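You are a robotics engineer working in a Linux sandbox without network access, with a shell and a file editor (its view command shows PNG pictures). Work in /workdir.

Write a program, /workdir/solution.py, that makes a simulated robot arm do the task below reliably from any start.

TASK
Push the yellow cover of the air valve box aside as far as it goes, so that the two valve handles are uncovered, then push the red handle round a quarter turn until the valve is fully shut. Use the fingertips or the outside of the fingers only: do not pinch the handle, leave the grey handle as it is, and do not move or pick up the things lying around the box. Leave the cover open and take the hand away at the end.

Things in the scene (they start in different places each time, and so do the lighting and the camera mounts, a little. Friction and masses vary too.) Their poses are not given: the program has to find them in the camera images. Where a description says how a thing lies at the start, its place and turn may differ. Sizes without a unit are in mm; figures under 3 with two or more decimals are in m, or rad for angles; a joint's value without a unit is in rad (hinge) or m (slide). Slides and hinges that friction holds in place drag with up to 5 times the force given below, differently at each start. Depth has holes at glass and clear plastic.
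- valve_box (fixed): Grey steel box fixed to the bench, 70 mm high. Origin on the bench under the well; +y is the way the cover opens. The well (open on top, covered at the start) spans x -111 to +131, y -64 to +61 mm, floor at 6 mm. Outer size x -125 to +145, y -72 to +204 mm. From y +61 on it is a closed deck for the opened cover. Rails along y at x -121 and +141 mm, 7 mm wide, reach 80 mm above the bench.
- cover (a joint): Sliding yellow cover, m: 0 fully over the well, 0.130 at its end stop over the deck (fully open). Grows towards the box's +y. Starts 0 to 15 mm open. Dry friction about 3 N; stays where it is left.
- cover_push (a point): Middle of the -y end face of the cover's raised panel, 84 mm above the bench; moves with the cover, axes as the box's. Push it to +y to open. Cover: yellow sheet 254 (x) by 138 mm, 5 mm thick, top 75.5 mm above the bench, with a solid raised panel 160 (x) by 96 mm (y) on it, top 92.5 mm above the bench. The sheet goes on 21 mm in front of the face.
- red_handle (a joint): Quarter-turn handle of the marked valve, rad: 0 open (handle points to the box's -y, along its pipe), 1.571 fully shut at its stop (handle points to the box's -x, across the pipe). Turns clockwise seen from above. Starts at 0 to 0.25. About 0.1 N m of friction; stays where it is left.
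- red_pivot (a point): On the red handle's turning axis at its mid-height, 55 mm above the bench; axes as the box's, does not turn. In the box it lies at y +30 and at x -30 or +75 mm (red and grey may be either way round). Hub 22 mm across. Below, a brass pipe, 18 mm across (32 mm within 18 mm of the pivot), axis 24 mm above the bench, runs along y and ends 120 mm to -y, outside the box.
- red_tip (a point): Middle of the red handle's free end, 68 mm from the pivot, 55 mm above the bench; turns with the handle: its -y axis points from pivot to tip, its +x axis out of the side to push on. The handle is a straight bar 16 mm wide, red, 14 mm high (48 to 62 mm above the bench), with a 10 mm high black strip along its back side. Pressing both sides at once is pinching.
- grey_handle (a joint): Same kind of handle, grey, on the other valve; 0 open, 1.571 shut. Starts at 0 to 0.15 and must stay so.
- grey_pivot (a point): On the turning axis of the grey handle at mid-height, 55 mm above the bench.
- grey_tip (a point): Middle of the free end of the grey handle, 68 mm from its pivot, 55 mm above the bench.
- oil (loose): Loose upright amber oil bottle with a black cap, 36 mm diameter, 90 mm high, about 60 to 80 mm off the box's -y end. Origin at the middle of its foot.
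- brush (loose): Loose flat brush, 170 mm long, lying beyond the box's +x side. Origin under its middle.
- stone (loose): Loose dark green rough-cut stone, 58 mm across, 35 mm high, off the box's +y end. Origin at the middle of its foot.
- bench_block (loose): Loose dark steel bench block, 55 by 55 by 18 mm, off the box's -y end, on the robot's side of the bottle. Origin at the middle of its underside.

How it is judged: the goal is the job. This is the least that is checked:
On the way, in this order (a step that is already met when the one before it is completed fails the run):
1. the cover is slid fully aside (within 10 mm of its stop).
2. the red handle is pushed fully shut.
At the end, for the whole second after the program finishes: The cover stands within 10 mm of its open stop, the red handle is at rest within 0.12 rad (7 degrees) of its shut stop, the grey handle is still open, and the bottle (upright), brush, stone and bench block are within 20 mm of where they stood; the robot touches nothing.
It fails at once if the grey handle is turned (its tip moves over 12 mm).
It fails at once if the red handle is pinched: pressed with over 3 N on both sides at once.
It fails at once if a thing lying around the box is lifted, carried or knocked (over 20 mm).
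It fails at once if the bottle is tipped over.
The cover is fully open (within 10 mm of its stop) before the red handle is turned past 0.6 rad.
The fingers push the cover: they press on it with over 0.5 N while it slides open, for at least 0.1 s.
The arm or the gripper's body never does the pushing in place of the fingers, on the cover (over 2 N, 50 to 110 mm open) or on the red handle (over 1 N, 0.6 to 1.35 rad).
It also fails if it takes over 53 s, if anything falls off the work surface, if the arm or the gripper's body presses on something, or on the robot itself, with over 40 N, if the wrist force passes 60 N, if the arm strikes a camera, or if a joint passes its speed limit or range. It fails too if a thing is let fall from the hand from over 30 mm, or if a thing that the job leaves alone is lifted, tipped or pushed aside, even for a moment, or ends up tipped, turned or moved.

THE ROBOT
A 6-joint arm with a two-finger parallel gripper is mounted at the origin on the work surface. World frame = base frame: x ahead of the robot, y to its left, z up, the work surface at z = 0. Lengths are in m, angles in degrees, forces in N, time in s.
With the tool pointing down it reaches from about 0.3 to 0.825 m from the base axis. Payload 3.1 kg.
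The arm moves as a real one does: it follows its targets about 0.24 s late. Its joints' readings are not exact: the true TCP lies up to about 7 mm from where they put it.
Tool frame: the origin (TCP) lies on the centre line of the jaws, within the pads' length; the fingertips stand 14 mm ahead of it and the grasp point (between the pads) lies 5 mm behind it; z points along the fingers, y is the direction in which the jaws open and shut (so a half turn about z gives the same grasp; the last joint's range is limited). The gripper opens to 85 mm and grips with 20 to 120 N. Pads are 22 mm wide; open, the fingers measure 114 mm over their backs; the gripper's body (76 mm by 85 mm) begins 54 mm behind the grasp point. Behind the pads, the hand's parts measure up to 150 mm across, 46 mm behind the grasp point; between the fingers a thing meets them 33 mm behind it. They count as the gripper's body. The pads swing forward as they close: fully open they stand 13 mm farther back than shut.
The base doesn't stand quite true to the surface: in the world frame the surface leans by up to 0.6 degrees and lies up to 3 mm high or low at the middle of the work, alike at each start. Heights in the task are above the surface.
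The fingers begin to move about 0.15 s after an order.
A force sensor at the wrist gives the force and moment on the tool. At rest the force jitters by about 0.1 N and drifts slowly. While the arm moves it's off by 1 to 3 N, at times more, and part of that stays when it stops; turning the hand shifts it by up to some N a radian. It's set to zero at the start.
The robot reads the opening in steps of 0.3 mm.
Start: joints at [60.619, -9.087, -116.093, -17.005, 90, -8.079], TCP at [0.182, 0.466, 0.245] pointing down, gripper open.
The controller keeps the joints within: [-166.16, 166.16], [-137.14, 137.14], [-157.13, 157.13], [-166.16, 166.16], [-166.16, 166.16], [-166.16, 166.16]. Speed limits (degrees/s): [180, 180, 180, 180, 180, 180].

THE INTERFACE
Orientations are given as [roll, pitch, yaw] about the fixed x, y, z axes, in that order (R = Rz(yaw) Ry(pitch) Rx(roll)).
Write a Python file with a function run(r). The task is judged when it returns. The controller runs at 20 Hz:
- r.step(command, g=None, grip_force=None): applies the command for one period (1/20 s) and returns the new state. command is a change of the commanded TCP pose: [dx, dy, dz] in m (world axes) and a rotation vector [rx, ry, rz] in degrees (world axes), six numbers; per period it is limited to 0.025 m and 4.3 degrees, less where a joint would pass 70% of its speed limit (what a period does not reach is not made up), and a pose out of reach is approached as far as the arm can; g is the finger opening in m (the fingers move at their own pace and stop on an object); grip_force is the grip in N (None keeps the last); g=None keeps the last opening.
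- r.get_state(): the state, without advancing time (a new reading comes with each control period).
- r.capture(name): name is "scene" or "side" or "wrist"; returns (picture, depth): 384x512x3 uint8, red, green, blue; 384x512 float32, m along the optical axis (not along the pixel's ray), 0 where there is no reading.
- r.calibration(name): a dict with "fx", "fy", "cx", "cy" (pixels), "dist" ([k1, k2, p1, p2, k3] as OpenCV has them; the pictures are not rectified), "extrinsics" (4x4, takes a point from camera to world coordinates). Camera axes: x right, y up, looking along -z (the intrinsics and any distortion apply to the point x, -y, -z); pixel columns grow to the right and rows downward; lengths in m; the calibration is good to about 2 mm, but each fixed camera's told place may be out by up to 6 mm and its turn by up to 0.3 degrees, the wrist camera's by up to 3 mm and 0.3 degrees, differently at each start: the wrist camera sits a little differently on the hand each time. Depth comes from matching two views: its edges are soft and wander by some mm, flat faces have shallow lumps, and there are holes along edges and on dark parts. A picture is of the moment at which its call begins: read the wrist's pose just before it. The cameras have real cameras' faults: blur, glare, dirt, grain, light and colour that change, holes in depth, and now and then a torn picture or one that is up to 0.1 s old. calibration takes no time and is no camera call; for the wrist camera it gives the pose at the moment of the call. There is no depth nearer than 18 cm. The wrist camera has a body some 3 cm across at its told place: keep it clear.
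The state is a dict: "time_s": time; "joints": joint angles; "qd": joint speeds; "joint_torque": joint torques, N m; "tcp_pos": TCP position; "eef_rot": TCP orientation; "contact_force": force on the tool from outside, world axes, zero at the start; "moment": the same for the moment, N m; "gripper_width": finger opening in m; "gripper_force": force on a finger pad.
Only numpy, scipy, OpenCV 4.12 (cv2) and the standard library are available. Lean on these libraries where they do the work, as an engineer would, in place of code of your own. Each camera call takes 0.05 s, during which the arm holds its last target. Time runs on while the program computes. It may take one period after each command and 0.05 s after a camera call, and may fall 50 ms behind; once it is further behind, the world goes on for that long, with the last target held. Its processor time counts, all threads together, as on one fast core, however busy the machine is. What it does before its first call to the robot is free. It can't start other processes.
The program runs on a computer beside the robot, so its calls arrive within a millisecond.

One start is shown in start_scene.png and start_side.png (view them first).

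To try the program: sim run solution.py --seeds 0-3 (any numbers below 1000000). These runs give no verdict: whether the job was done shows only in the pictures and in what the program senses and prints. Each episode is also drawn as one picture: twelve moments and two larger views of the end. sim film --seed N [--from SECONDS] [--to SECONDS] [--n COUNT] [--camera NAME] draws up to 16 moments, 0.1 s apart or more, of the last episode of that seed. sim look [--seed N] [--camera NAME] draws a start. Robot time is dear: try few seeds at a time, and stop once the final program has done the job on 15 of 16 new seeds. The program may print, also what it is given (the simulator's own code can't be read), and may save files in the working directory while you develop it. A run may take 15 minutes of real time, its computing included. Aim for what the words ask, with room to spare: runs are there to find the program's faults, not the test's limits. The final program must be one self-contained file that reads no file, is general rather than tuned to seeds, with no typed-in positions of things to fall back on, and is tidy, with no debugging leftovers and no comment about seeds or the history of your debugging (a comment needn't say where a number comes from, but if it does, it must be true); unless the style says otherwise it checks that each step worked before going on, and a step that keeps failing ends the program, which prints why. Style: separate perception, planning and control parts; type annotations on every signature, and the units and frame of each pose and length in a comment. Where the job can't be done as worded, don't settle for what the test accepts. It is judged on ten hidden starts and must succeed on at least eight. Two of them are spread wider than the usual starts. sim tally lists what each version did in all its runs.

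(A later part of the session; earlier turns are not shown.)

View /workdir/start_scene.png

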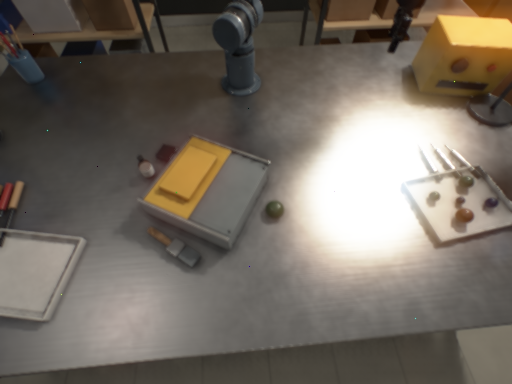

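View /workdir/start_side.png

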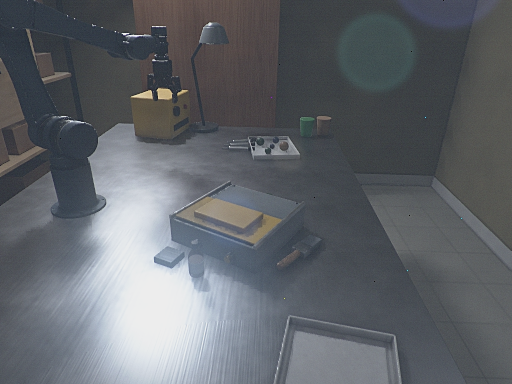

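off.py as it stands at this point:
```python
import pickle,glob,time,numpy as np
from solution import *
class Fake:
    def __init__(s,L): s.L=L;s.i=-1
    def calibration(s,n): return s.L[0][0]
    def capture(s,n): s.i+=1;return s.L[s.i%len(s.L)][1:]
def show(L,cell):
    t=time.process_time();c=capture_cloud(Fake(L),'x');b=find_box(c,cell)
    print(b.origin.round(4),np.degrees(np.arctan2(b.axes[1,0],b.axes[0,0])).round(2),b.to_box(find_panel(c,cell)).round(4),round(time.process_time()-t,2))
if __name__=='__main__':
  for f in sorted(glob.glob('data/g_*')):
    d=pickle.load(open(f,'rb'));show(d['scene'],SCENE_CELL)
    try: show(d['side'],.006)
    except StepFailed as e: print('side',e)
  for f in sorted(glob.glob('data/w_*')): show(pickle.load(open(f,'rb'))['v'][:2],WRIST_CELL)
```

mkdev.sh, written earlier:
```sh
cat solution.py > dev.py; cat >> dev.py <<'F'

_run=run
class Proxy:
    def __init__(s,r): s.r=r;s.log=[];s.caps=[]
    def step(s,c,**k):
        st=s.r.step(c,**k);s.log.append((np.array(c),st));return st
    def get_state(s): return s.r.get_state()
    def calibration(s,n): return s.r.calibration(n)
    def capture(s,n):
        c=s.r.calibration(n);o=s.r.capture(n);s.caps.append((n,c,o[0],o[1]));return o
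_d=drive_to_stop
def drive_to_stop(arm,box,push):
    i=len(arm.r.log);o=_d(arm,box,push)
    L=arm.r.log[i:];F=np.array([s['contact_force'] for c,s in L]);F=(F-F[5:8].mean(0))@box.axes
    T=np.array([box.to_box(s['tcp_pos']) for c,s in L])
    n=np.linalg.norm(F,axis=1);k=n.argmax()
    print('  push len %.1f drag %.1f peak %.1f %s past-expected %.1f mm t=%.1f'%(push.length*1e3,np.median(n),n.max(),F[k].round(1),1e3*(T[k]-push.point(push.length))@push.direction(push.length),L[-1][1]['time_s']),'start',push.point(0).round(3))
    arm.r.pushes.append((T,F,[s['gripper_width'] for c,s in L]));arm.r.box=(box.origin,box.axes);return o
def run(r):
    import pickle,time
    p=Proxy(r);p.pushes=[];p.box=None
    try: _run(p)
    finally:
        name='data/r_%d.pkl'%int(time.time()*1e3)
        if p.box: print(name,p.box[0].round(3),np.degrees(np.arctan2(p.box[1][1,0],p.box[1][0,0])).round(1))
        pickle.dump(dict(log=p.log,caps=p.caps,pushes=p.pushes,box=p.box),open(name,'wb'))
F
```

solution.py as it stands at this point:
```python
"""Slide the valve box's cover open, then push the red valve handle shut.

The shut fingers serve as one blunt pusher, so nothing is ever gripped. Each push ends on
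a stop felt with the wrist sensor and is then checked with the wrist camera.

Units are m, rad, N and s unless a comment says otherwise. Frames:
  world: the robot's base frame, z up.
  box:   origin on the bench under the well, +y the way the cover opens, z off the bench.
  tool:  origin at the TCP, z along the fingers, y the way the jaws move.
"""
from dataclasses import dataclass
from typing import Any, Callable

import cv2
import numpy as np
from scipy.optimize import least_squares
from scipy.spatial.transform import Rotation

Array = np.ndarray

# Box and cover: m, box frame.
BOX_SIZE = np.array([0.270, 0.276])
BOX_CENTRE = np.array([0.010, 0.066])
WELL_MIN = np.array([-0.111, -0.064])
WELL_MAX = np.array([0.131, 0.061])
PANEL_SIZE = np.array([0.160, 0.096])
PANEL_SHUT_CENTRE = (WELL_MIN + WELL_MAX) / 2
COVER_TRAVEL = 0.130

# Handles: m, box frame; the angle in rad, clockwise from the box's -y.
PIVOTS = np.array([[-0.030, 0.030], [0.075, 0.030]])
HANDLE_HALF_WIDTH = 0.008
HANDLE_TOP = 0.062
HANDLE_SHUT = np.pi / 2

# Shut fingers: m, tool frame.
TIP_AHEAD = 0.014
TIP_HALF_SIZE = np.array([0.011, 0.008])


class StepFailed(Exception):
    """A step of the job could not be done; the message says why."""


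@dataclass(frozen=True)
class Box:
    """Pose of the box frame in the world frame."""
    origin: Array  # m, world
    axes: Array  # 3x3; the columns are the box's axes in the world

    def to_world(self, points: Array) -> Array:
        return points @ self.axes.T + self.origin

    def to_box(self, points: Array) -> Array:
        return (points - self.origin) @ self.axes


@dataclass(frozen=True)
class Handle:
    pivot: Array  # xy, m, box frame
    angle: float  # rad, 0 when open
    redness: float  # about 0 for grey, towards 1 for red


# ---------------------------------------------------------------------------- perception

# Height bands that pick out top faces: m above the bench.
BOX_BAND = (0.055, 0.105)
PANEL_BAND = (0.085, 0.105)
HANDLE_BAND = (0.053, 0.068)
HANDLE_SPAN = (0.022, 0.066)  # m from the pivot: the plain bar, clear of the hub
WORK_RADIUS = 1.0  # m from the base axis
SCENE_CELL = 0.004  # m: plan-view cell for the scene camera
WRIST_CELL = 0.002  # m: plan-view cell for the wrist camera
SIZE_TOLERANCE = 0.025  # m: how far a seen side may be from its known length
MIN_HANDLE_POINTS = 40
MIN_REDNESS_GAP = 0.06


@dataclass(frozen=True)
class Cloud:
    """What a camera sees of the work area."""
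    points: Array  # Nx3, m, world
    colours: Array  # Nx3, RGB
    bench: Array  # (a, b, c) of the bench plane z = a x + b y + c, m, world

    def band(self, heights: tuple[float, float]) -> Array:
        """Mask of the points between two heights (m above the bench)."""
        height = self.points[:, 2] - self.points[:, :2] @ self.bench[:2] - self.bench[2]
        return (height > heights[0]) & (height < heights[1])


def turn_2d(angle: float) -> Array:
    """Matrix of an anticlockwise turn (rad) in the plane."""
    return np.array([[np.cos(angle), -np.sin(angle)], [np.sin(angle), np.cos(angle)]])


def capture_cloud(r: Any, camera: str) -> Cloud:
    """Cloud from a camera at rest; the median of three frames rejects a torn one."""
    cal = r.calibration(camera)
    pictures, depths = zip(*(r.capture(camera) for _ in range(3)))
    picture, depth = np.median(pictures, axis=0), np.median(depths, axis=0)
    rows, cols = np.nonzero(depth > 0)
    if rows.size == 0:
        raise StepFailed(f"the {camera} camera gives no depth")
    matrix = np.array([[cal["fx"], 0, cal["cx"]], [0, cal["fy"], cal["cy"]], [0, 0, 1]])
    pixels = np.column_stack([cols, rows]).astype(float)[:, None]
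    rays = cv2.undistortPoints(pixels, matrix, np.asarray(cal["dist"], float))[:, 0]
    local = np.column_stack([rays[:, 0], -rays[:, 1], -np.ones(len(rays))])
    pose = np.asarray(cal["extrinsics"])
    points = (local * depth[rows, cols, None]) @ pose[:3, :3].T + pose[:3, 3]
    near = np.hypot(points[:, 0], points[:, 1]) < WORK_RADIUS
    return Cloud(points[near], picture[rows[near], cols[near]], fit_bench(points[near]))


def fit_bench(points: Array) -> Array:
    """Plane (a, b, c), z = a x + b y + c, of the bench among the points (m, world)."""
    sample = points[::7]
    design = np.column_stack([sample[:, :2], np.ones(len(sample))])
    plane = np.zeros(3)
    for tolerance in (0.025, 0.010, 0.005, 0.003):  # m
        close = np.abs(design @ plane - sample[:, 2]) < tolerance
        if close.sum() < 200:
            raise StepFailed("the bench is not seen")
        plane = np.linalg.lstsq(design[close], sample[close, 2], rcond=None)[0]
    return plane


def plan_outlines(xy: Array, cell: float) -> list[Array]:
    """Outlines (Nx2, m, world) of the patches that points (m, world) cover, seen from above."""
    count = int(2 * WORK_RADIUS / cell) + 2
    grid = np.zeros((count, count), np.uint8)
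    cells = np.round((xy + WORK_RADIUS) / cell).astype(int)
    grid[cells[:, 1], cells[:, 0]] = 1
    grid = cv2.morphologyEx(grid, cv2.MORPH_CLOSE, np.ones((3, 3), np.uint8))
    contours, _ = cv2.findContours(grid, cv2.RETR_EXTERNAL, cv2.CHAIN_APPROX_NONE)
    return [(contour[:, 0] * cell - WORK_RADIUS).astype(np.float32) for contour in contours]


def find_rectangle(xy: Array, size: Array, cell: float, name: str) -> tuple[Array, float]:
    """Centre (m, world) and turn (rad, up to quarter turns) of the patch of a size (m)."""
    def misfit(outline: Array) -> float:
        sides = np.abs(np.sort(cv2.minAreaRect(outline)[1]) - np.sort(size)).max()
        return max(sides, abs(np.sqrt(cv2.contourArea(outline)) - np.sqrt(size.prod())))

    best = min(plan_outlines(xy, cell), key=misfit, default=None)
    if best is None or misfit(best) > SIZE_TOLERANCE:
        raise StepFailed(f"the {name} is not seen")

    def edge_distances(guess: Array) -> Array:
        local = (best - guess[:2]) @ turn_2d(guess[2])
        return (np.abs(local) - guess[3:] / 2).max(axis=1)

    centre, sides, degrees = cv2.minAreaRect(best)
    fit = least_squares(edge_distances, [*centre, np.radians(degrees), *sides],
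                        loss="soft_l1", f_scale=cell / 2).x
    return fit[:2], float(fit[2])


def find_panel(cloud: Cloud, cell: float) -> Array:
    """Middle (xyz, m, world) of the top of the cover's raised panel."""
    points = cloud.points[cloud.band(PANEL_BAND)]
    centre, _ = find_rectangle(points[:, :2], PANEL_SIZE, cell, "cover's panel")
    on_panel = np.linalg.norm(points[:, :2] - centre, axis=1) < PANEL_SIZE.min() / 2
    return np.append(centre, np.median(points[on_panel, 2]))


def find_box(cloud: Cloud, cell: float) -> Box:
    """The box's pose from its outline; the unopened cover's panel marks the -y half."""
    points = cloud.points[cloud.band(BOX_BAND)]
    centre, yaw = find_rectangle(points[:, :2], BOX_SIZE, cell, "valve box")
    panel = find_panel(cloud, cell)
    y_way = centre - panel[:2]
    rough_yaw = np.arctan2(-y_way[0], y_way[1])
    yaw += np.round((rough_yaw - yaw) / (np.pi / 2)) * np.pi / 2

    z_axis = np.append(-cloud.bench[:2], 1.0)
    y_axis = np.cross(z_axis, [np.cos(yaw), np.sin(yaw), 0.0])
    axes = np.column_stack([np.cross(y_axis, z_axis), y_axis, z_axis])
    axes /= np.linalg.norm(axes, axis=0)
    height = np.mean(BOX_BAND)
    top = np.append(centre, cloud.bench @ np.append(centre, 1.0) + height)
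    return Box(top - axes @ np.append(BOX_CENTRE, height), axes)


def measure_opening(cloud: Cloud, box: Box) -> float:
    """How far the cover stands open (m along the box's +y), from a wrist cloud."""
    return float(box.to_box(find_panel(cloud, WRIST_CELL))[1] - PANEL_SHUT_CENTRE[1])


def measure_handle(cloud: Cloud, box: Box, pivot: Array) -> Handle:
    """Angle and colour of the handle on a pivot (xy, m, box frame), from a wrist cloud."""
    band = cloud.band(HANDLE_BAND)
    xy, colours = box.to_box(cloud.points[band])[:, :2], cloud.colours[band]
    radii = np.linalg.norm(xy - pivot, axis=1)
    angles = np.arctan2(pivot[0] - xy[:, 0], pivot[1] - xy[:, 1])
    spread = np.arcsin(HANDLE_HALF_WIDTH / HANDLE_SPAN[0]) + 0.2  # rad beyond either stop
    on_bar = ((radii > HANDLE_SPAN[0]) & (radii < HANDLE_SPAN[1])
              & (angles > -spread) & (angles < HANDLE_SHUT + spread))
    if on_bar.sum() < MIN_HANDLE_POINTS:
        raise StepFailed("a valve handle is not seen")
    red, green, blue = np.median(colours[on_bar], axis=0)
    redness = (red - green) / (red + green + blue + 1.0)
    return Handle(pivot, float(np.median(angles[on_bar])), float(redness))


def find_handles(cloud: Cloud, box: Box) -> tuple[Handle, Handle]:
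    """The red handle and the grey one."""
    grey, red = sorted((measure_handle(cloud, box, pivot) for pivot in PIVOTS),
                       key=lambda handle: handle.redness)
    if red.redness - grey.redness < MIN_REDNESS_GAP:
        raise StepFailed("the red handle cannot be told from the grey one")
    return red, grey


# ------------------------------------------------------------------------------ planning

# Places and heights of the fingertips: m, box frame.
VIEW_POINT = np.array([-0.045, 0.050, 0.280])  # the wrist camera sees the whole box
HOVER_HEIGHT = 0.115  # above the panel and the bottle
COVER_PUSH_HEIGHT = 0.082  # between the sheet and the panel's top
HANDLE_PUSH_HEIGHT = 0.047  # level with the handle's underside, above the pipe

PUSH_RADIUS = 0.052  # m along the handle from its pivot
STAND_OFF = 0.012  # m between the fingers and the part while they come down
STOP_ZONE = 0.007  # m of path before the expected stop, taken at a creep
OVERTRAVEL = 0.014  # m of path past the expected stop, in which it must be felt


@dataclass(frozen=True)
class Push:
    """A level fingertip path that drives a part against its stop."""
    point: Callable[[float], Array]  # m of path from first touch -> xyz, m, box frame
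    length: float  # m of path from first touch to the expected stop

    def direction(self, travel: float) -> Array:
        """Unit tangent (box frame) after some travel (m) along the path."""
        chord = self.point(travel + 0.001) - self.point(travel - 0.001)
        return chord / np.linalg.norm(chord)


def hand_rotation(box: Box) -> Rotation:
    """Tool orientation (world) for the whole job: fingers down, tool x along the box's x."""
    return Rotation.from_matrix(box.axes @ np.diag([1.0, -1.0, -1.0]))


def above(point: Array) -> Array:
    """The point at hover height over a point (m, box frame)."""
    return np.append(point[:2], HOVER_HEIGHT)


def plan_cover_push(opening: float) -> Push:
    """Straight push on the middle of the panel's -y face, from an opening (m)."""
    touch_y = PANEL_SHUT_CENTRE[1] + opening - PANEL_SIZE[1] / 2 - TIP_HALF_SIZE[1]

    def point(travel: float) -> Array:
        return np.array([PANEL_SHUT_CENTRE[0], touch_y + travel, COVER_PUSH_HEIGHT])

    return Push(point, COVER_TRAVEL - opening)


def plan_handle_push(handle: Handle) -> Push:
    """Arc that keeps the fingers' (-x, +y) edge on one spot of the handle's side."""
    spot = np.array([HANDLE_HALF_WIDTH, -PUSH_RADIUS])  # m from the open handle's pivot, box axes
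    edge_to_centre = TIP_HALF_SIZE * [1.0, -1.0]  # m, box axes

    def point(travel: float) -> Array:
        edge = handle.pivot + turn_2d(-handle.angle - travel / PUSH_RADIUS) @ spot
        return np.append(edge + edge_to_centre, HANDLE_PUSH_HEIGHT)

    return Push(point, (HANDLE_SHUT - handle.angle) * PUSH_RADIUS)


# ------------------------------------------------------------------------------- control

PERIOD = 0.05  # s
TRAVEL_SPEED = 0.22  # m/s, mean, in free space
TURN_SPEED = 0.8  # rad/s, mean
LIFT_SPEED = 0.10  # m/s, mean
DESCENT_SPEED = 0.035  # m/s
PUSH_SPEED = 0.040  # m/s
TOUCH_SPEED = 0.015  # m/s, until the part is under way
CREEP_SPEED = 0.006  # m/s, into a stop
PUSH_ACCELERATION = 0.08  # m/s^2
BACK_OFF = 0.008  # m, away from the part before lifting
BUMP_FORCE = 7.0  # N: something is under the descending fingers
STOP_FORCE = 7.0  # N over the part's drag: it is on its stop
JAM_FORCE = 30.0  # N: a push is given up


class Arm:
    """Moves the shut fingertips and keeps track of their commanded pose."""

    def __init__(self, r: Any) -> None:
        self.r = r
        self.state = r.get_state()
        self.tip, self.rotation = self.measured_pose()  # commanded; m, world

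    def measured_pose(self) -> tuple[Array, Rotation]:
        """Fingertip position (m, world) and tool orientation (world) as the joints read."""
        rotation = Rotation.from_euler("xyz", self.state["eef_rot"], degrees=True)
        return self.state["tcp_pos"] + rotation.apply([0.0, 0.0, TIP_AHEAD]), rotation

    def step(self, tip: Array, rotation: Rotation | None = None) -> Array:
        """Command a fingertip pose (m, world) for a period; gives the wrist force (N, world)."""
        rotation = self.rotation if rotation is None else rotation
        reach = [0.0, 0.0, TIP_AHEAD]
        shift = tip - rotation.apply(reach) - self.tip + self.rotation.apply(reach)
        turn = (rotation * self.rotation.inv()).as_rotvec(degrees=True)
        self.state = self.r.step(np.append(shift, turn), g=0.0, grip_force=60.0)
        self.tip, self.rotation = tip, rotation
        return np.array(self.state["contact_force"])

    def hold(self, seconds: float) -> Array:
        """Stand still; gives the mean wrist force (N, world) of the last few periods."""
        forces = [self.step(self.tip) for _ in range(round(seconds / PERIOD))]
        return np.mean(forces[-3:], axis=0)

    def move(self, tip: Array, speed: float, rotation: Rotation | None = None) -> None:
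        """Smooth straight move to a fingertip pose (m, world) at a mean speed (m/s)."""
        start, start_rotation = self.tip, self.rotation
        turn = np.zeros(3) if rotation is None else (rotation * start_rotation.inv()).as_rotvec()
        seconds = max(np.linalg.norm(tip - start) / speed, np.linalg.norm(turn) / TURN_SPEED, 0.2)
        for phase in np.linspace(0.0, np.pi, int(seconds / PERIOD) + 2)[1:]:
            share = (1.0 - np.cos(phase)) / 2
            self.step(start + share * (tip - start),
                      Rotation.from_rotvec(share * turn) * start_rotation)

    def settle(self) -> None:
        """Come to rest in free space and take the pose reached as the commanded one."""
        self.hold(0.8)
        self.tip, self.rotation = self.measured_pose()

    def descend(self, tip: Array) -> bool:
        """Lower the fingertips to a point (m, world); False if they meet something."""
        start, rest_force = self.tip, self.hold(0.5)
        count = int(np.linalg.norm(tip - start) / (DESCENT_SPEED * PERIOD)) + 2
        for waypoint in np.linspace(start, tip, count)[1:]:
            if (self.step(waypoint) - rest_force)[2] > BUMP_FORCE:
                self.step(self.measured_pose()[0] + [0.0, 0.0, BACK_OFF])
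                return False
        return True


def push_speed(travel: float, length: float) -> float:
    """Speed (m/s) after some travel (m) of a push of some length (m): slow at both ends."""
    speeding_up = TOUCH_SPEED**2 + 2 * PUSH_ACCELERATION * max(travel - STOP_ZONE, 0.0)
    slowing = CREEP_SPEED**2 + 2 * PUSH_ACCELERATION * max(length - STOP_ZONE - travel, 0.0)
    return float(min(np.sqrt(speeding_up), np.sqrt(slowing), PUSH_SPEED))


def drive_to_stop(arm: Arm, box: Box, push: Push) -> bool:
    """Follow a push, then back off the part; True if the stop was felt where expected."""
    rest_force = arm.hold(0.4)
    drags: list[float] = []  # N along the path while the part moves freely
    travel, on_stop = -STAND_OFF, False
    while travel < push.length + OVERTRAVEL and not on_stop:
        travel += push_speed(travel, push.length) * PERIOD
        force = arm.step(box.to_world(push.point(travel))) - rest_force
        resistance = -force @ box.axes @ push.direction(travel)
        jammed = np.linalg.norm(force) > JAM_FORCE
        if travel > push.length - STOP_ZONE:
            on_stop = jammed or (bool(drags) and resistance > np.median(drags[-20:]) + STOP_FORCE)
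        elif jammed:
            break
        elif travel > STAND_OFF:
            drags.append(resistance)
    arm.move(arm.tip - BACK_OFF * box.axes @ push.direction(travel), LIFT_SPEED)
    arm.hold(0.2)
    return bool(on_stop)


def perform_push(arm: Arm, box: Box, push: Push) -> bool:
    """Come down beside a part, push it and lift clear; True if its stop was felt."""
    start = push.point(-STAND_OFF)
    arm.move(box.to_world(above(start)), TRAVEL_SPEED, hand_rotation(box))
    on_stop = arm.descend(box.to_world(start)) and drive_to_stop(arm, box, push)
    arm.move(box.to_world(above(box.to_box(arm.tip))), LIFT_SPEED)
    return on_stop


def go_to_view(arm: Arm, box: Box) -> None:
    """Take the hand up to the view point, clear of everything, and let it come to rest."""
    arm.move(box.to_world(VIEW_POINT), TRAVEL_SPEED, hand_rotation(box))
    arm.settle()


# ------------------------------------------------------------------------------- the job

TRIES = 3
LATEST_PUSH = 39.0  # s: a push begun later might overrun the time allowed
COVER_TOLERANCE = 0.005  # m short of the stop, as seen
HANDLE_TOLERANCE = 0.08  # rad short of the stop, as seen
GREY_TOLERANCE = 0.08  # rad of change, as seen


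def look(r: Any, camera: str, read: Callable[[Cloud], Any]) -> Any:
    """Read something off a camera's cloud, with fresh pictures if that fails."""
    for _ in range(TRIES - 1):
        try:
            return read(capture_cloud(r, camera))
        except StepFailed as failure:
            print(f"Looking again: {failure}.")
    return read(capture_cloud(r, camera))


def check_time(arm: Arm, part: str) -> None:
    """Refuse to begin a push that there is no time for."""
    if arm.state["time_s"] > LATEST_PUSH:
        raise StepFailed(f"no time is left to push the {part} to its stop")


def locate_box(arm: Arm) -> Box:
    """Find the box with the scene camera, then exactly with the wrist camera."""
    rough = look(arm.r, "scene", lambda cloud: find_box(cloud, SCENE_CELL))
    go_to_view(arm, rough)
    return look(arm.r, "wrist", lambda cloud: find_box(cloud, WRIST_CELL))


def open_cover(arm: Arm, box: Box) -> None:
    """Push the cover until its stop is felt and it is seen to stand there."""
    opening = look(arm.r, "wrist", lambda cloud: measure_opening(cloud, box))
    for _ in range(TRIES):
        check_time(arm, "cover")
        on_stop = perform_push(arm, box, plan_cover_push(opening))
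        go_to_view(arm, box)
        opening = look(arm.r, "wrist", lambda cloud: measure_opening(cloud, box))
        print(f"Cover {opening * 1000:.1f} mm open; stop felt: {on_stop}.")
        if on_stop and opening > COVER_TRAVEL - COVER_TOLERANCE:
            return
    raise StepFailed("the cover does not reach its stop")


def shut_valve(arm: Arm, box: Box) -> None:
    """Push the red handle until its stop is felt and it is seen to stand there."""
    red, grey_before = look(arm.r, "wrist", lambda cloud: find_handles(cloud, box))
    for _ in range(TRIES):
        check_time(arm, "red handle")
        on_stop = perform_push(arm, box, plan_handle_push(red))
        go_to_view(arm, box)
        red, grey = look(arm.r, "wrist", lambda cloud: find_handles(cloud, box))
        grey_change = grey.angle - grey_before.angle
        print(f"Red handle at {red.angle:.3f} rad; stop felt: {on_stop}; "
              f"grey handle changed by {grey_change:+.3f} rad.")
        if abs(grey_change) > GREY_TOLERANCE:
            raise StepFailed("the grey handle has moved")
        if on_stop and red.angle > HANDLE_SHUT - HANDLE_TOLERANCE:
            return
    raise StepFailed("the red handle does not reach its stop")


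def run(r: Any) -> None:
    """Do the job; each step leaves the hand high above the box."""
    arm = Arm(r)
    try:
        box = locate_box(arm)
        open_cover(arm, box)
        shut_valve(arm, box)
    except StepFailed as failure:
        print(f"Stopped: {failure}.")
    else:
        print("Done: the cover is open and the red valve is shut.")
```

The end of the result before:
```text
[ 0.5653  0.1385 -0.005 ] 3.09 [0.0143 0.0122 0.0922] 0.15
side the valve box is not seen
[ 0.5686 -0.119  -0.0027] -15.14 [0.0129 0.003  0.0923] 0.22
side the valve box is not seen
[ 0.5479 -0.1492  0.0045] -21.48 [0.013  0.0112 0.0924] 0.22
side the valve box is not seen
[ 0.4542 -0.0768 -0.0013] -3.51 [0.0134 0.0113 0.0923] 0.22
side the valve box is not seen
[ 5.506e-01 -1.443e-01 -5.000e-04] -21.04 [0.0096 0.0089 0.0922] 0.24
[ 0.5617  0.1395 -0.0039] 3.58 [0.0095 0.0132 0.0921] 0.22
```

```bash
cd /workdir; sim run dev.py --seeds 0-2
```

```text
seed 0: ran (30.06 s, 0.11 s of it while the program computed)
  peaks (forces smoothed over 0.04 s; joint_speed as a share of its limit): {'wrist_N': 23.44, 'joint_speed': 0.26}
  printed:
      push len 119.6 drag 13.2 peak 23.8 [ -5.2 -21.2   9.5] past-expected -0.7 mm t=14.5 start [ 0.01  -0.047  0.082]
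    Cover 130.7 mm open; stop felt: True.
      push len 71.9 drag 5.5 peak 12.4 [ -1.1 -12.2   2. ] past-expected -2.6 mm t=26.3 start [ 0.084 -0.031  0.047]
    Red handle at 1.575 rad; stop felt: True; grey handle changed by +0.002 rad.
    Done: the cover is open and the red valve is shut.
    data/r_1799188720236.pkl [ 0.55  -0.144 -0.   ] -20.8
seed 1: ran (28.4 s, 0.05 s of it while the program computed)
  peaks (forces smoothed over 0.04 s; joint_speed as a share of its limit): {'wrist_N': 29.23, 'joint_speed': 0.25}
  printed:
      push len 114.7 drag 15.2 peak 29.4 [-15.6 -21.1  13.3] past-expected -3.3 mm t=12.6 start [ 0.01  -0.042  0.082]
    Cover 130.8 mm open; stop felt: True.
      push len 75.0 drag 7.2 peak 14.7 [  6.  -13.3  -1.6] past-expected -4.9 mm t=24.6 start [ 0.087 -0.031  0.047]
    Red handle at 1.588 rad; stop felt: True; grey handle changed by +0.003 rad.
    Done: the cover is open and the red valve is shut.
    data/r_1799188719387.pkl [ 0.561  0.139 -0.004] 3.6
seed 2: ran (30.01 s, 0.06 s of it while the program computed)
  peaks (forces smoothed over 0.04 s; joint_speed as a share of its limit): {'wrist_N': 23.89, 'joint_speed': 0.26}
  printed:
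      push len 127.7 drag 13.4 peak 24.2 [ -7.1 -20.8  10.3] past-expected 0.0 mm t=14.8 start [ 0.01  -0.055  0.082]
    Cover 130.5 mm open; stop felt: True.
      push len 79.3 drag 4.4 peak 11.7 [ -1.  -11.7   0.5] past-expected -1.7 mm t=26.2 start [ 0.092 -0.03   0.047]
    Red handle at 1.577 rad; stop felt: True; grey handle changed by +0.003 rad.
    Done: the cover is open and the red valve is shut.
    data/r_1799188721081.pkl [ 0.567 -0.12  -0.001] -14.8
seed 0 drawn, picture: /workdir/pics/film_9_0.png
seed 1 drawn, picture: /workdir/pics/film_9_1.png
seed 2 drawn, picture: /workdir/pics/film_9_2.png
3 run
```

View /workdir/pics/film_9_1.png

```bash
cd /workdir; cat > tr.py <<'E'
import pickle,glob,sys,numpy as np,cv2
np.set_printoptions(suppress=True,precision=1)
d=pickle.load(open(sys.argv[1],'rb'))
for T,F,W in d['pushes']:
    for i in list(range(8,len(T)-20,4))+list(range(len(T)-20,len(T),1)): print(i,T[i]*1e3,F[i],W[i])
    print()
E
python3 tr.py data/r_1799188719387.pkl; python3 -c "
import pickle,glob,numpy as np,cv2
rows=[]
for f in sorted(glob.glob('data/r_*')):
    c=pickle.load(open(f,'rb'))['caps'];rows.append(np.hstack([cv2.resize(c[i][2][:256,128:384,::-1],None,fx=2,fy=2) for i in (3,-4,-1)]))
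cv2.imwrite('pics/a.png',np.vstack(rows))"
```

View /workdir/pics/a.png

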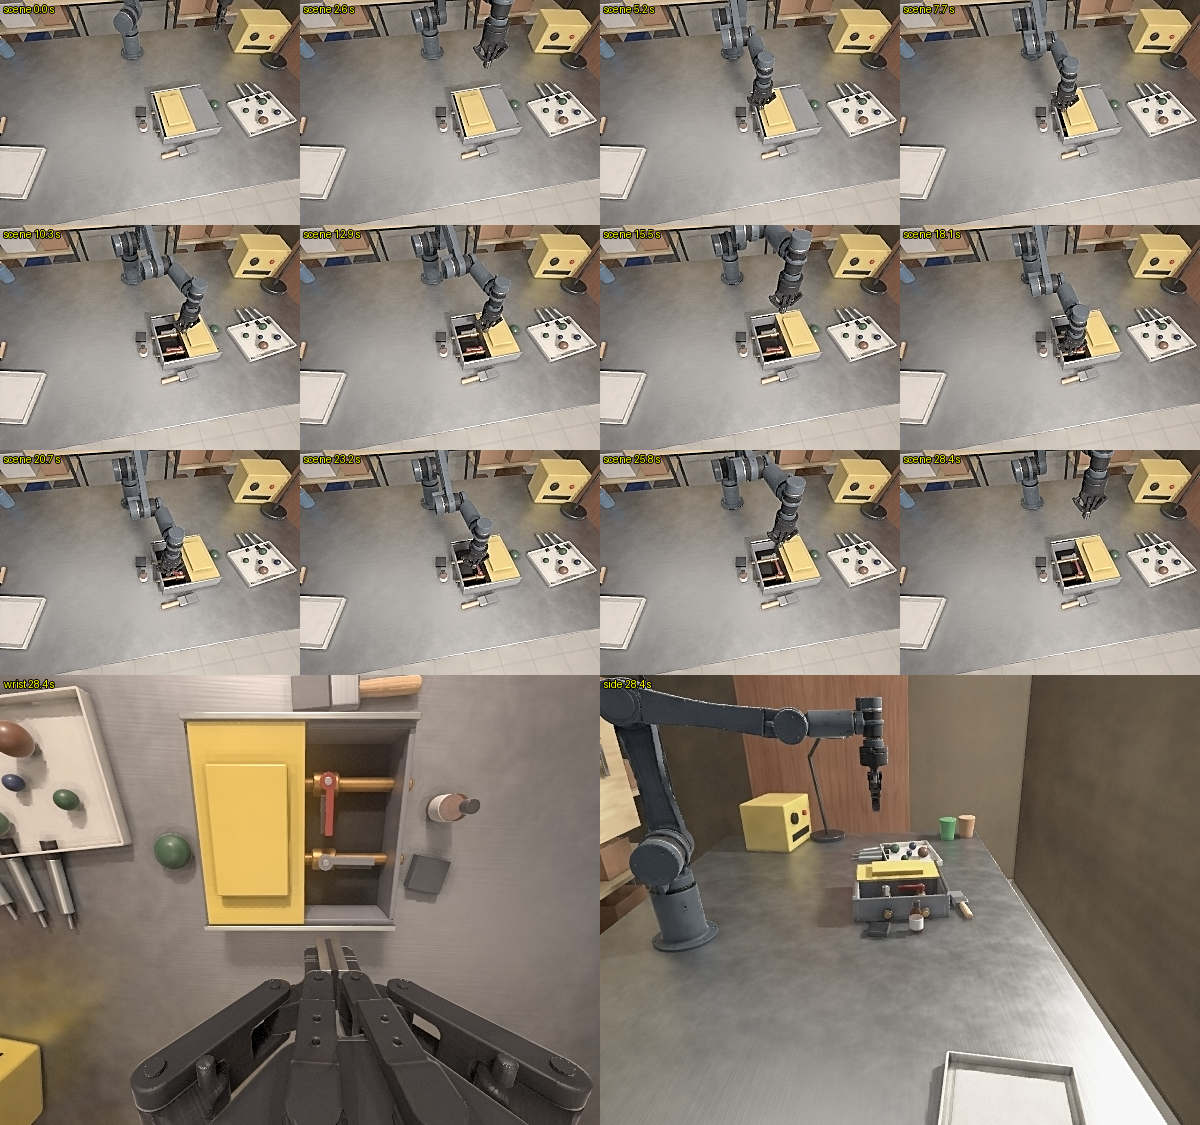

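```text
8 [ 10.1 -54.3  96.4] [0.1 0.2 0.1] 0.0
12 [ 10.1 -54.3  96.1] [ 0.2  0.1 -0.1] 0.0
16 [  9.9 -52.8  95.6] [ 0.4 -0.3 -0.3] 0.0
20 [  9.4 -48.8  95.2] [-0.4 -0.8  0.2] 0.0
24 [  9.1 -46.6  95. ] [ 0.8 -4.4  0.6] -0.0
28 [  9.1 -46.3  95. ] [  0.9 -10.6   2.8] -0.0
32 [  9.1 -44.4  95. ] [ -1.2 -12.4   3.1] -0.0
36 [  9.2 -41.5  95. ] [ -1.8 -12.1   3.9] -0.0
40 [  9.2 -37.5  95. ] [ -2.6 -12.4   4. ] -0.0
44 [  9.3 -31.1  95. ] [ -3.9 -12.1   4.4] -0.0
48 [  9.4 -23.5  95. ] [ -5.2 -11.8   4.8] -0.0
52 [  9.5 -15.5  95. ] [ -6.7 -11.4   5.4] -0.0
56 [ 9.5 -7.5 95. ] [ -6.2 -12.    4.9] -0.0
60 [ 9.6  0.5 95. ] [ -6.5 -12.1   5. ] -0.0
64 [ 9.6  8.5 95. ] [ -7.2 -12.3   5. ] -0.0
68 [ 9.7 16.5 95. ] [ -7.  -12.4   5.9] -0.0
72 [ 9.7 24.5 95. ] [ -6.8 -11.6   6.3] -0.0
76 [ 9.8 32.6 95.1] [ -7.5 -12.    6.1] -0.0
80 [ 9.8 40.6 95.1] [ -7.2 -12.2   7.2] -0.0
84 [ 9.9 48.5 95.1] [ -7.8 -12.2   6.8] -0.0
88 [ 9.9 55.3 95.1] [ -6.8 -11.9   6.9] -0.0
92 [ 9.9 59.3 95.1] [ -6.9 -12.2   7. ] -0.0
96 [10.  61.2 95.1] [ -7.2 -11.8   7. ] -0.0
100 [10.  62.5 95.1] [ -7.5 -11.9   7.2] -0.0
104 [10.  63.7 95.1] [ -7.4 -11.7   7.3] -0.0
108 [10.  65.  95.1] [ -7.6 -11.8   7.2] -0.0
112 [10.  66.2 95.1] [ -7.7 -11.7   7.1] -0.0
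116 [10.  67.4 95.1] [ -7.6 -12.    7.1] -0.0
119 [10.  68.3 95.1] [ -7.6 -12.1   7.2] -0.0
120 [10.  68.6 95.1] [ -7.7 -11.9   6.9] -0.0
121 [10.  68.8 95.1] [ -7.7 -12.    7.3] -0.0
122 [10.  68.9 95.1] [ -8.7 -13.3   8. ] -0.0
123 [10.  68.9 95.1] [ -9.5 -14.5   8.7] -0.0
124 [10.1 69.  95.1] [-10.3 -15.1   9.4] -0.0
125 [10.1 69.  95. ] [-11.  -16.2   9.9] -0.0
126 [10.1 69.  95. ] [-11.6 -17.2  10.2] -0.0
127 [10.1 69.1 95. ] [-12.5 -17.9  11. ] -0.0
128 [10.1 69.1 95. ] [-13.2 -18.6  11.4] -0.0
129 [10.1 69.1 95. ] [-14.2 -19.5  12.1] -0.0
130 [10.1 69.2 95. ] [-15.  -20.3  12.8] -0.0
131 [10.1 69.2 95. ] [-15.6 -20.9  13.3] -0.0
132 [10.1 69.2 95. ] [-15.7 -20.9  13.3] -0.0
133 [10.1 69.2 95. ] [-15.6 -21.1  13.3] -0.0
134 [10.1 69.2 95. ] [-15.6 -21.1  13.3] -0.0
135 [10.1 69.2 95. ] [-15.7 -21.   13.4] -0.0
136 [10.2 69.1 94.9] [-16.3 -18.8  13.6] -0.0
137 [10.2 69.1 94.9] [-16.1 -17.3  13.4] -0.0
138 [10.2 69.  95. ] [-16.4 -15.9  13.3] -0.0

8 [ 99.3 -29.   61.7] [ 0.1  0.2 -0. ] 0.0
12 [ 98.1 -29.2  60.3] [-0.1  0.2 -0.3] 0.0
16 [ 94.5 -29.7  56.8] [ 0.3 -0.1 -0.3] 0.0
20 [ 92.6 -30.1  59.4] [ 0.1 -0.2 -0. ] 0.0
24 [ 89.9 -30.4  60.8] [-0.4  0.  -0.1] 0.0
28 [ 87.2 -30.5  61. ] [ 5.7  0.4 -4.2] 0.0
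32 [ 84.2 -30.3  61. ] [ 5.5  0.6 -4.1] 0.0
36 [ 81.1 -30.   61. ] [ 6.1  0.8 -4.2] 0.0
40 [ 77.1 -29.3  61. ] [ 6.7  1.1 -5.2] 0.0
44 [ 71.6 -29.   61.7] [ 6.4  1.7 -3.2] 0.0
48 [ 64.9 -27.1  62.1] [ 7.   0.7 -3.1] 0.0
52 [ 58.2 -23.9  62.3] [ 7.6  0.2 -2.8] 0.0
56 [ 52.3 -20.7  62.7] [ 7.1 -1.5 -2.7] -0.0
60 [ 46.9 -15.4  62.7] [ 6.9 -3.  -1.7] -0.0
64 [42.4 -9.3 62.7] [ 6.1 -3.7 -1.4] -0.0
68 [39.4 -3.5 62.6] [ 5.2 -5.  -0.7] -0.0
72 [37.9  0.1 62.6] [ 5.2 -5.2 -1.2] -0.0
76 [37.3  1.9 62.6] [ 5.4 -5.  -1.2] -0.0
80 [36.9  3.1 62.5] [ 5.  -5.2 -1.2] -0.0
84 [36.7  4.3 62.5] [ 4.5 -5.5 -0.9] -0.0
88 [36.4  5.4 62.5] [ 4.8 -5.4 -1. ] -0.0
92 [36.2  6.5 62.5] [ 4.2 -5.5 -1. ] -0.0
96 [35.9  7.6 62.5] [ 4.  -5.8 -0.9] -0.0
100 [35.7  8.7 62.4] [ 4.  -6.1 -1.1] -0.0
103 [35.7  9.  62.5] [ 4.4 -7.6 -1.2] -0.0
104 [35.6  9.  62.5] [ 4.4 -8.1 -1.3] -0.0
105 [35.6  9.  62.5] [ 4.7 -8.5 -1.5] -0.0
106 [35.6  9.1 62.5] [ 4.8 -9.1 -1.4] -0.0
107 [35.6  9.1 62.5] [ 5.  -9.6 -1.4] -0.0
108 [35.6  9.1 62.5] [  5.2 -10.2  -1.5] -0.0
109 [35.6  9.1 62.5] [  5.3 -10.6  -1.4] -0.0
110 [35.6  9.2 62.5] [  5.4 -10.8  -1.5] -0.0
111 [35.6  9.2 62.5] [  5.6 -11.2  -1.6] -0.0
112 [35.6  9.2 62.5] [  5.6 -11.9  -1.6] -0.0
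113 [35.6  9.2 62.5] [  5.6 -12.5  -1.6] -0.0
114 [35.5  9.3 62.5] [  5.8 -12.9  -1.7] -0.0
115 [35.5  9.3 62.5] [  5.9 -13.3  -1.6] -0.0
116 [35.5  9.3 62.5] [  6.  -13.2  -1.6] -0.0
117 [35.5  9.3 62.5] [  6.  -13.3  -1.6] -0.0
118 [35.5  9.3 62.5] [  5.9 -13.3  -1.5] -0.0
119 [35.5  9.3 62.5] [  6.  -13.2  -1.7] -0.0
120 [35.6  9.2 62.5] [  5.6 -11.3  -1.4] -0.0
121 [35.5  9.1 62.5] [ 7.6 -9.5 -1.7] -0.0
122 [35.5  9.1 62.6] [ 7.6 -8.  -2.7] -0.0
```

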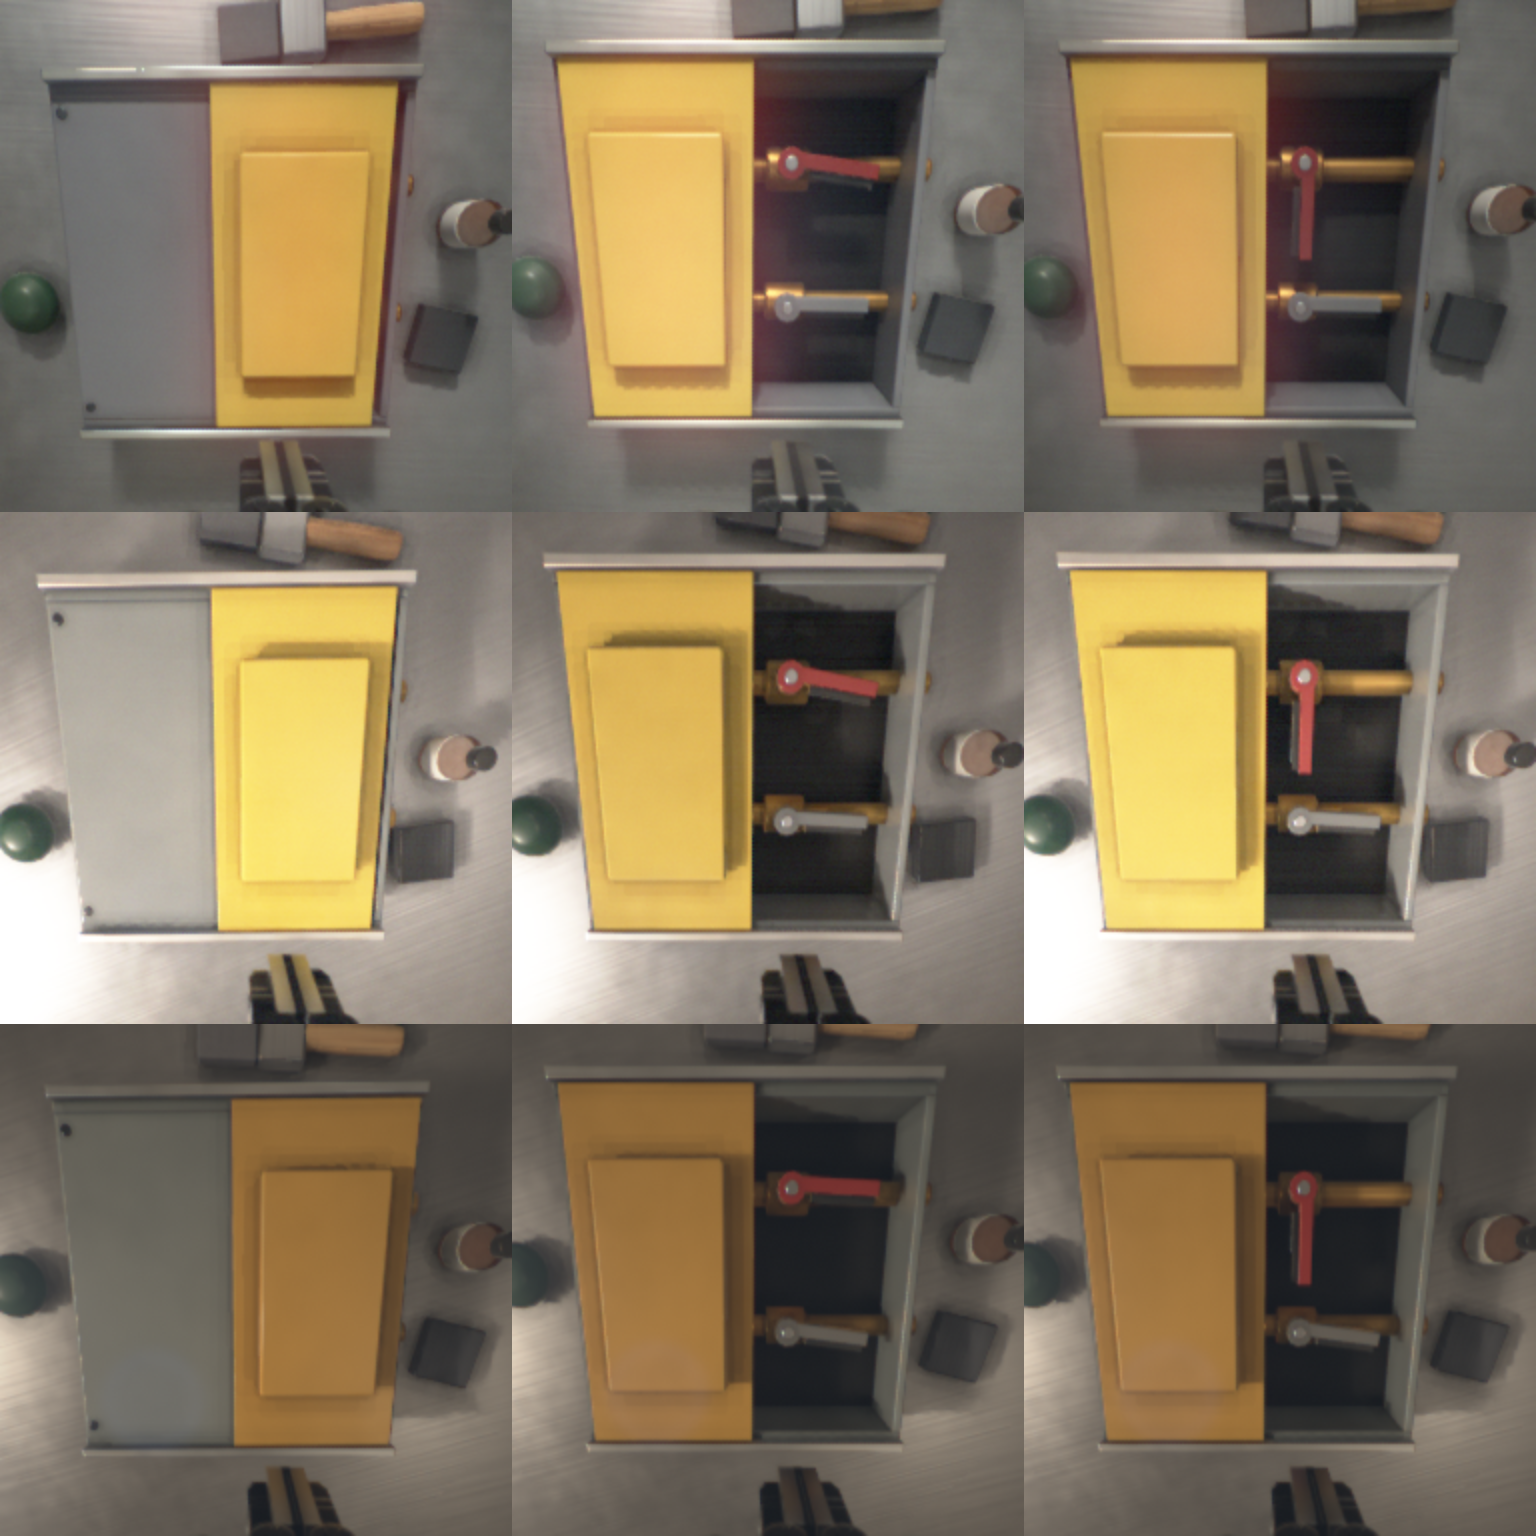

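```bash
cd /workdir; python3 - <<'E'
s=open('solution.py').read()
def rep(a,b):
    global s
    assert s.count(a)==1,a
    s=s.replace(a,b)
rep("[0.011, 0.008])","[0.011, 0.0095])")
rep("COVER_TRAVEL = 0.130\n","COVER_TRAVEL = 0.130\nCOVER_MAX_DRAG = 15.0  # N\n")
rep("HANDLE_SHUT = np.pi / 2\n","HANDLE_SHUT = np.pi / 2\nHANDLE_MAX_DRAG = 0.5  # N m\n")
rep("STOP_ZONE = 0.007 ","STOP_ZONE = 0.008 ")
rep("DESCENT_SPEED = 0.035","DESCENT_SPEED = 0.022")
rep("JAM_FORCE = 30.0","JAM_FORCE = 35.0")
rep("LATEST_PUSH = 39.0","LATEST_PUSH = 37.0")
rep("COVER_PUSH_HEIGHT = 0.082 ","COVER_PUSH_HEIGHT = 0.083 ")
rep("""    grid = cv2.morphologyEx(grid, cv2.MORPH_CLOSE, np.ones((3, 3), np.uint8))
""","""    for operation in (cv2.MORPH_CLOSE, cv2.MORPH_OPEN):  # fill gaps, then drop stray points
        grid = cv2.morphologyEx(grid, operation, np.ones((3, 3), np.uint8))
""")
rep("""    spread = np.arcsin(HANDLE_HALF_WIDTH / HANDLE_SPAN[0]) + 0.2  # rad beyond either stop
    on_bar = ((radii > HANDLE_SPAN[0]) & (radii < HANDLE_SPAN[1])
              & (angles > -spread) & (angles < HANDLE_SHUT + spread))
""","""    in_sweep = (xy < pivot + 2 * HANDLE_HALF_WIDTH).all(axis=1)
    on_bar = in_sweep & (radii > HANDLE_SPAN[0]) & (radii < HANDLE_SPAN[1])
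""")
rep("to the expected stop\n\n    def dir","to the expected stop\n    max_drag: float  # N: the most that the part's friction resists with\n\n    def dir")
rep("COVER_TRAVEL - opening)","COVER_TRAVEL - opening, COVER_MAX_DRAG)")
rep("handle.angle) * PUSH_RADIUS)","handle.angle) * PUSH_RADIUS, HANDLE_MAX_DRAG / PUSH_RADIUS)")
rep("""            on_stop = jammed or (bool(drags) and resistance > np.median(drags[-20:]) + STOP_FORCE)
""","""            drag = np.median(drags[-20:]) if drags else push.max_drag
            on_stop = jammed or resistance > drag + STOP_FORCE
""")
rep("in np.linspace(start, tip, count)[1:]:","in [*np.linspace(start, tip, count)[1:], *[tip] * LAG_PERIODS]:")
rep("PERIOD = 0.05  # s\n","PERIOD = 0.05  # s\nLAG_PERIODS = 6  # until the arm has caught up with a command\n")
rep("rest_force = arm.hold(0.4)","rest_force = arm.hold(0.2)")
open('solution.py','w').write(s)
m=open('mkdev.sh').read().replace("F[5:8]","F[1:4]").replace("'start',push","'tipz',((np.array([T[:,2].min(),T[:,2].max()])-.014)*1e3).round(1),'start',push")
open('mkdev.sh','w').write(m)
E
sh mkdev.sh; python3 off.py; sim run dev.py --seeds 10-15
```

```text
[ 0.5656  0.1387 -0.005 ] 2.88 [0.0142 0.0118 0.0922] 0.15
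side the valve box is not seen
[ 0.5696 -0.1192 -0.0027] -14.89 [0.0118 0.0028 0.0923] 0.24
side the valve box is not seen
[ 0.5484 -0.1493  0.0045] -21.52 [0.0124 0.0111 0.0924] 0.24
side the valve box is not seen
[ 0.4563 -0.077  -0.0013] -3.4 [0.0113 0.0113 0.0923] 0.25
side the valve box is not seen
[ 5.507e-01 -1.444e-01 -5.000e-04] -20.93 [0.0095 0.009  0.0922] 0.24
[ 0.5619  0.1395 -0.0039] 3.63 [0.0093 0.0133 0.0921] 0.24
seed 10: ran (31.4 s, 0.05 s of it while the program computed)
  peaks (forces smoothed over 0.04 s; joint_speed as a share of its limit): {'wrist_N': 20.54, 'joint_speed': 0.28}
  printed:
      push len 119.0 drag 6.5 peak 20.8 [-12.4 -14.7   8. ] past-expected -2.9 mm t=13.9 tipz [81.1 83.5] start [ 0.01  -0.048  0.083]
    Cover 130.5 mm open; stop felt: True.
      push len 79.2 drag 8.7 peak 17.6 [  8.5 -15.1  -2.9] past-expected -3.7 mm t=27.6 tipz [43.5 48.7] start [ 0.091 -0.032  0.047]
    Red handle at 1.599 rad; stop felt: True; grey handle changed by +0.006 rad.
    Done: the cover is open and the red valve is shut.
    data/r_1799188778558.pkl [ 0.489 -0.171 -0.002] -37.3
seed 11: ran (32.2 s, 0.05 s of it while the program computed)
  peaks (forces smoothed over 0.04 s; joint_speed as a share of its limit): {'wrist_N': 21.3, 'joint_speed': 0.29}
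  printed:
      push len 127.8 drag 12.4 peak 21.4 [ -4.2 -20.6   4.2] past-expected 1.2 mm t=15.7 tipz [81.8 83.5] start [ 0.01  -0.057  0.083]
    Cover 130.5 mm open; stop felt: True.
      push len 76.9 drag 4.7 peak 13.4 [ -2.7 -12.7   3.5] past-expected 0.4 mm t=28.4 tipz [44.4 47.9] start [-0.016 -0.032  0.047]
    Red handle at 1.577 rad; stop felt: True; grey handle changed by +0.000 rad.
    Done: the cover is open and the red valve is shut.
    data/r_1799188778596.pkl [ 0.511 -0.144 -0.003] -16.4
seed 12: ran (29.9 s)
  peaks (forces smoothed over 0.04 s; joint_speed as a share of its limit): {'wrist_N': 23.38, 'joint_speed': 0.29}
  printed:
      push len 126.1 drag 8.8 peak 24.0 [-12.4 -17.2  11.4] past-expected -0.0 mm t=13.7 tipz [80.6 83.5] start [ 0.01  -0.055  0.083]
    Cover 131.2 mm open; stop felt: True.
      push len 71.0 drag 4.5 peak 20.4 [-10.9 -15.8   6.8] past-expected -1.7 mm t=26.1 tipz [43.9 47.7] start [ 0.083 -0.032  0.047]
    Red handle at 1.586 rad; stop felt: True; grey handle changed by +0.003 rad.
    Done: the cover is open and the red valve is shut.
    data/r_1799188777541.pkl [ 0.499  0.007 -0.003] -29.5
seed 13: ran (33.15 s, 0.05 s of it while the program computed)
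  peaks (forces smoothed over 0.04 s; joint_speed as a share of its limit): {'wrist_N': 20.85, 'joint_speed': 0.26}
  printed:
      push len 127.7 drag 5.3 peak 21.1 [-14.3 -11.1  10.8] past-expected 7.6 mm t=15.8 tipz [80.9 84. ] start [ 0.01  -0.057  0.083]
    Cover 130.5 mm open; stop felt: True.
      push len 77.8 drag 6.3 peak 13.3 [ -4.1 -12.6   1.1] past-expected 1.0 mm t=29.4 tipz [42.6 47.7] start [ 0.09  -0.032  0.047]
    Red handle at 1.569 rad; stop felt: True; grey handle changed by +0.008 rad.
    Done: the cover is open and the red valve is shut.
    data/r_1799188779198.pkl [ 0.574 -0.098 -0.001] -6.8
seed 14: ran (31.8 s)
  peaks (forces smoothed over 0.04 s; joint_speed as a share of its limit): {'wrist_N': 32.87, 'joint_speed': 0.32}
  printed:
      push len 129.7 drag 15.7 peak 32.8 [ 17.2 -22.7 -16.2] past-expected 5.1 mm t=15.1 tipz [80.1 84.3] start [ 0.01  -0.059  0.083]
    Cover 129.4 mm open; stop felt: True.
      push len 71.2 drag 7.8 peak 17.9 [  5.9 -15.6  -6.5] past-expected -0.6 mm t=28.1 tipz [44.7 50. ] start [-0.022 -0.032  0.047]
    Red handle at 1.557 rad; stop felt: True; grey handle changed by +0.003 rad.
    Done: the cover is open and the red valve is shut.
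    data/r_1799188805618.pkl [ 0.5   -0.012 -0.002] 31.9
seed 15: ran (31.05 s)
  peaks (forces smoothed over 0.04 s; joint_speed as a share of its limit): {'wrist_N': 32.12, 'joint_speed': 0.28}
  printed:
      push len 117.3 drag 17.8 peak 32.7 [-16.5 -22.4  17.1] past-expected 3.1 mm t=14.4 tipz [80.6 83.5] start [ 0.01  -0.046  0.083]
    Cover 130.7 mm open; stop felt: True.
      push len 80.0 drag 8.0 peak 19.5 [ -2.8 -17.7   7.5] past-expected -3.5 mm t=27.3 tipz [44.5 47.8] start [-0.013 -0.032  0.047]
    Red handle at 1.589 rad; stop felt: True; grey handle changed by -0.001 rad.
    Done: the cover is open and the red valve is shut.
    data/r_1799188804922.pkl [ 0.508 -0.053 -0.   ] -33.9
seed 10 drawn, picture: /workdir/pics/film_15_10.png
seed 11 drawn, picture: /workdir/pics/film_15_11.png
seed 12 drawn, picture: /workdir/pics/film_15_12.png
seed 13 drawn, picture: /workdir/pics/film_15_13.png
seed 14 drawn, picture: /workdir/pics/film_15_14.png
seed 15 drawn, picture: /workdir/pics/film_15_15.png
6 run
```

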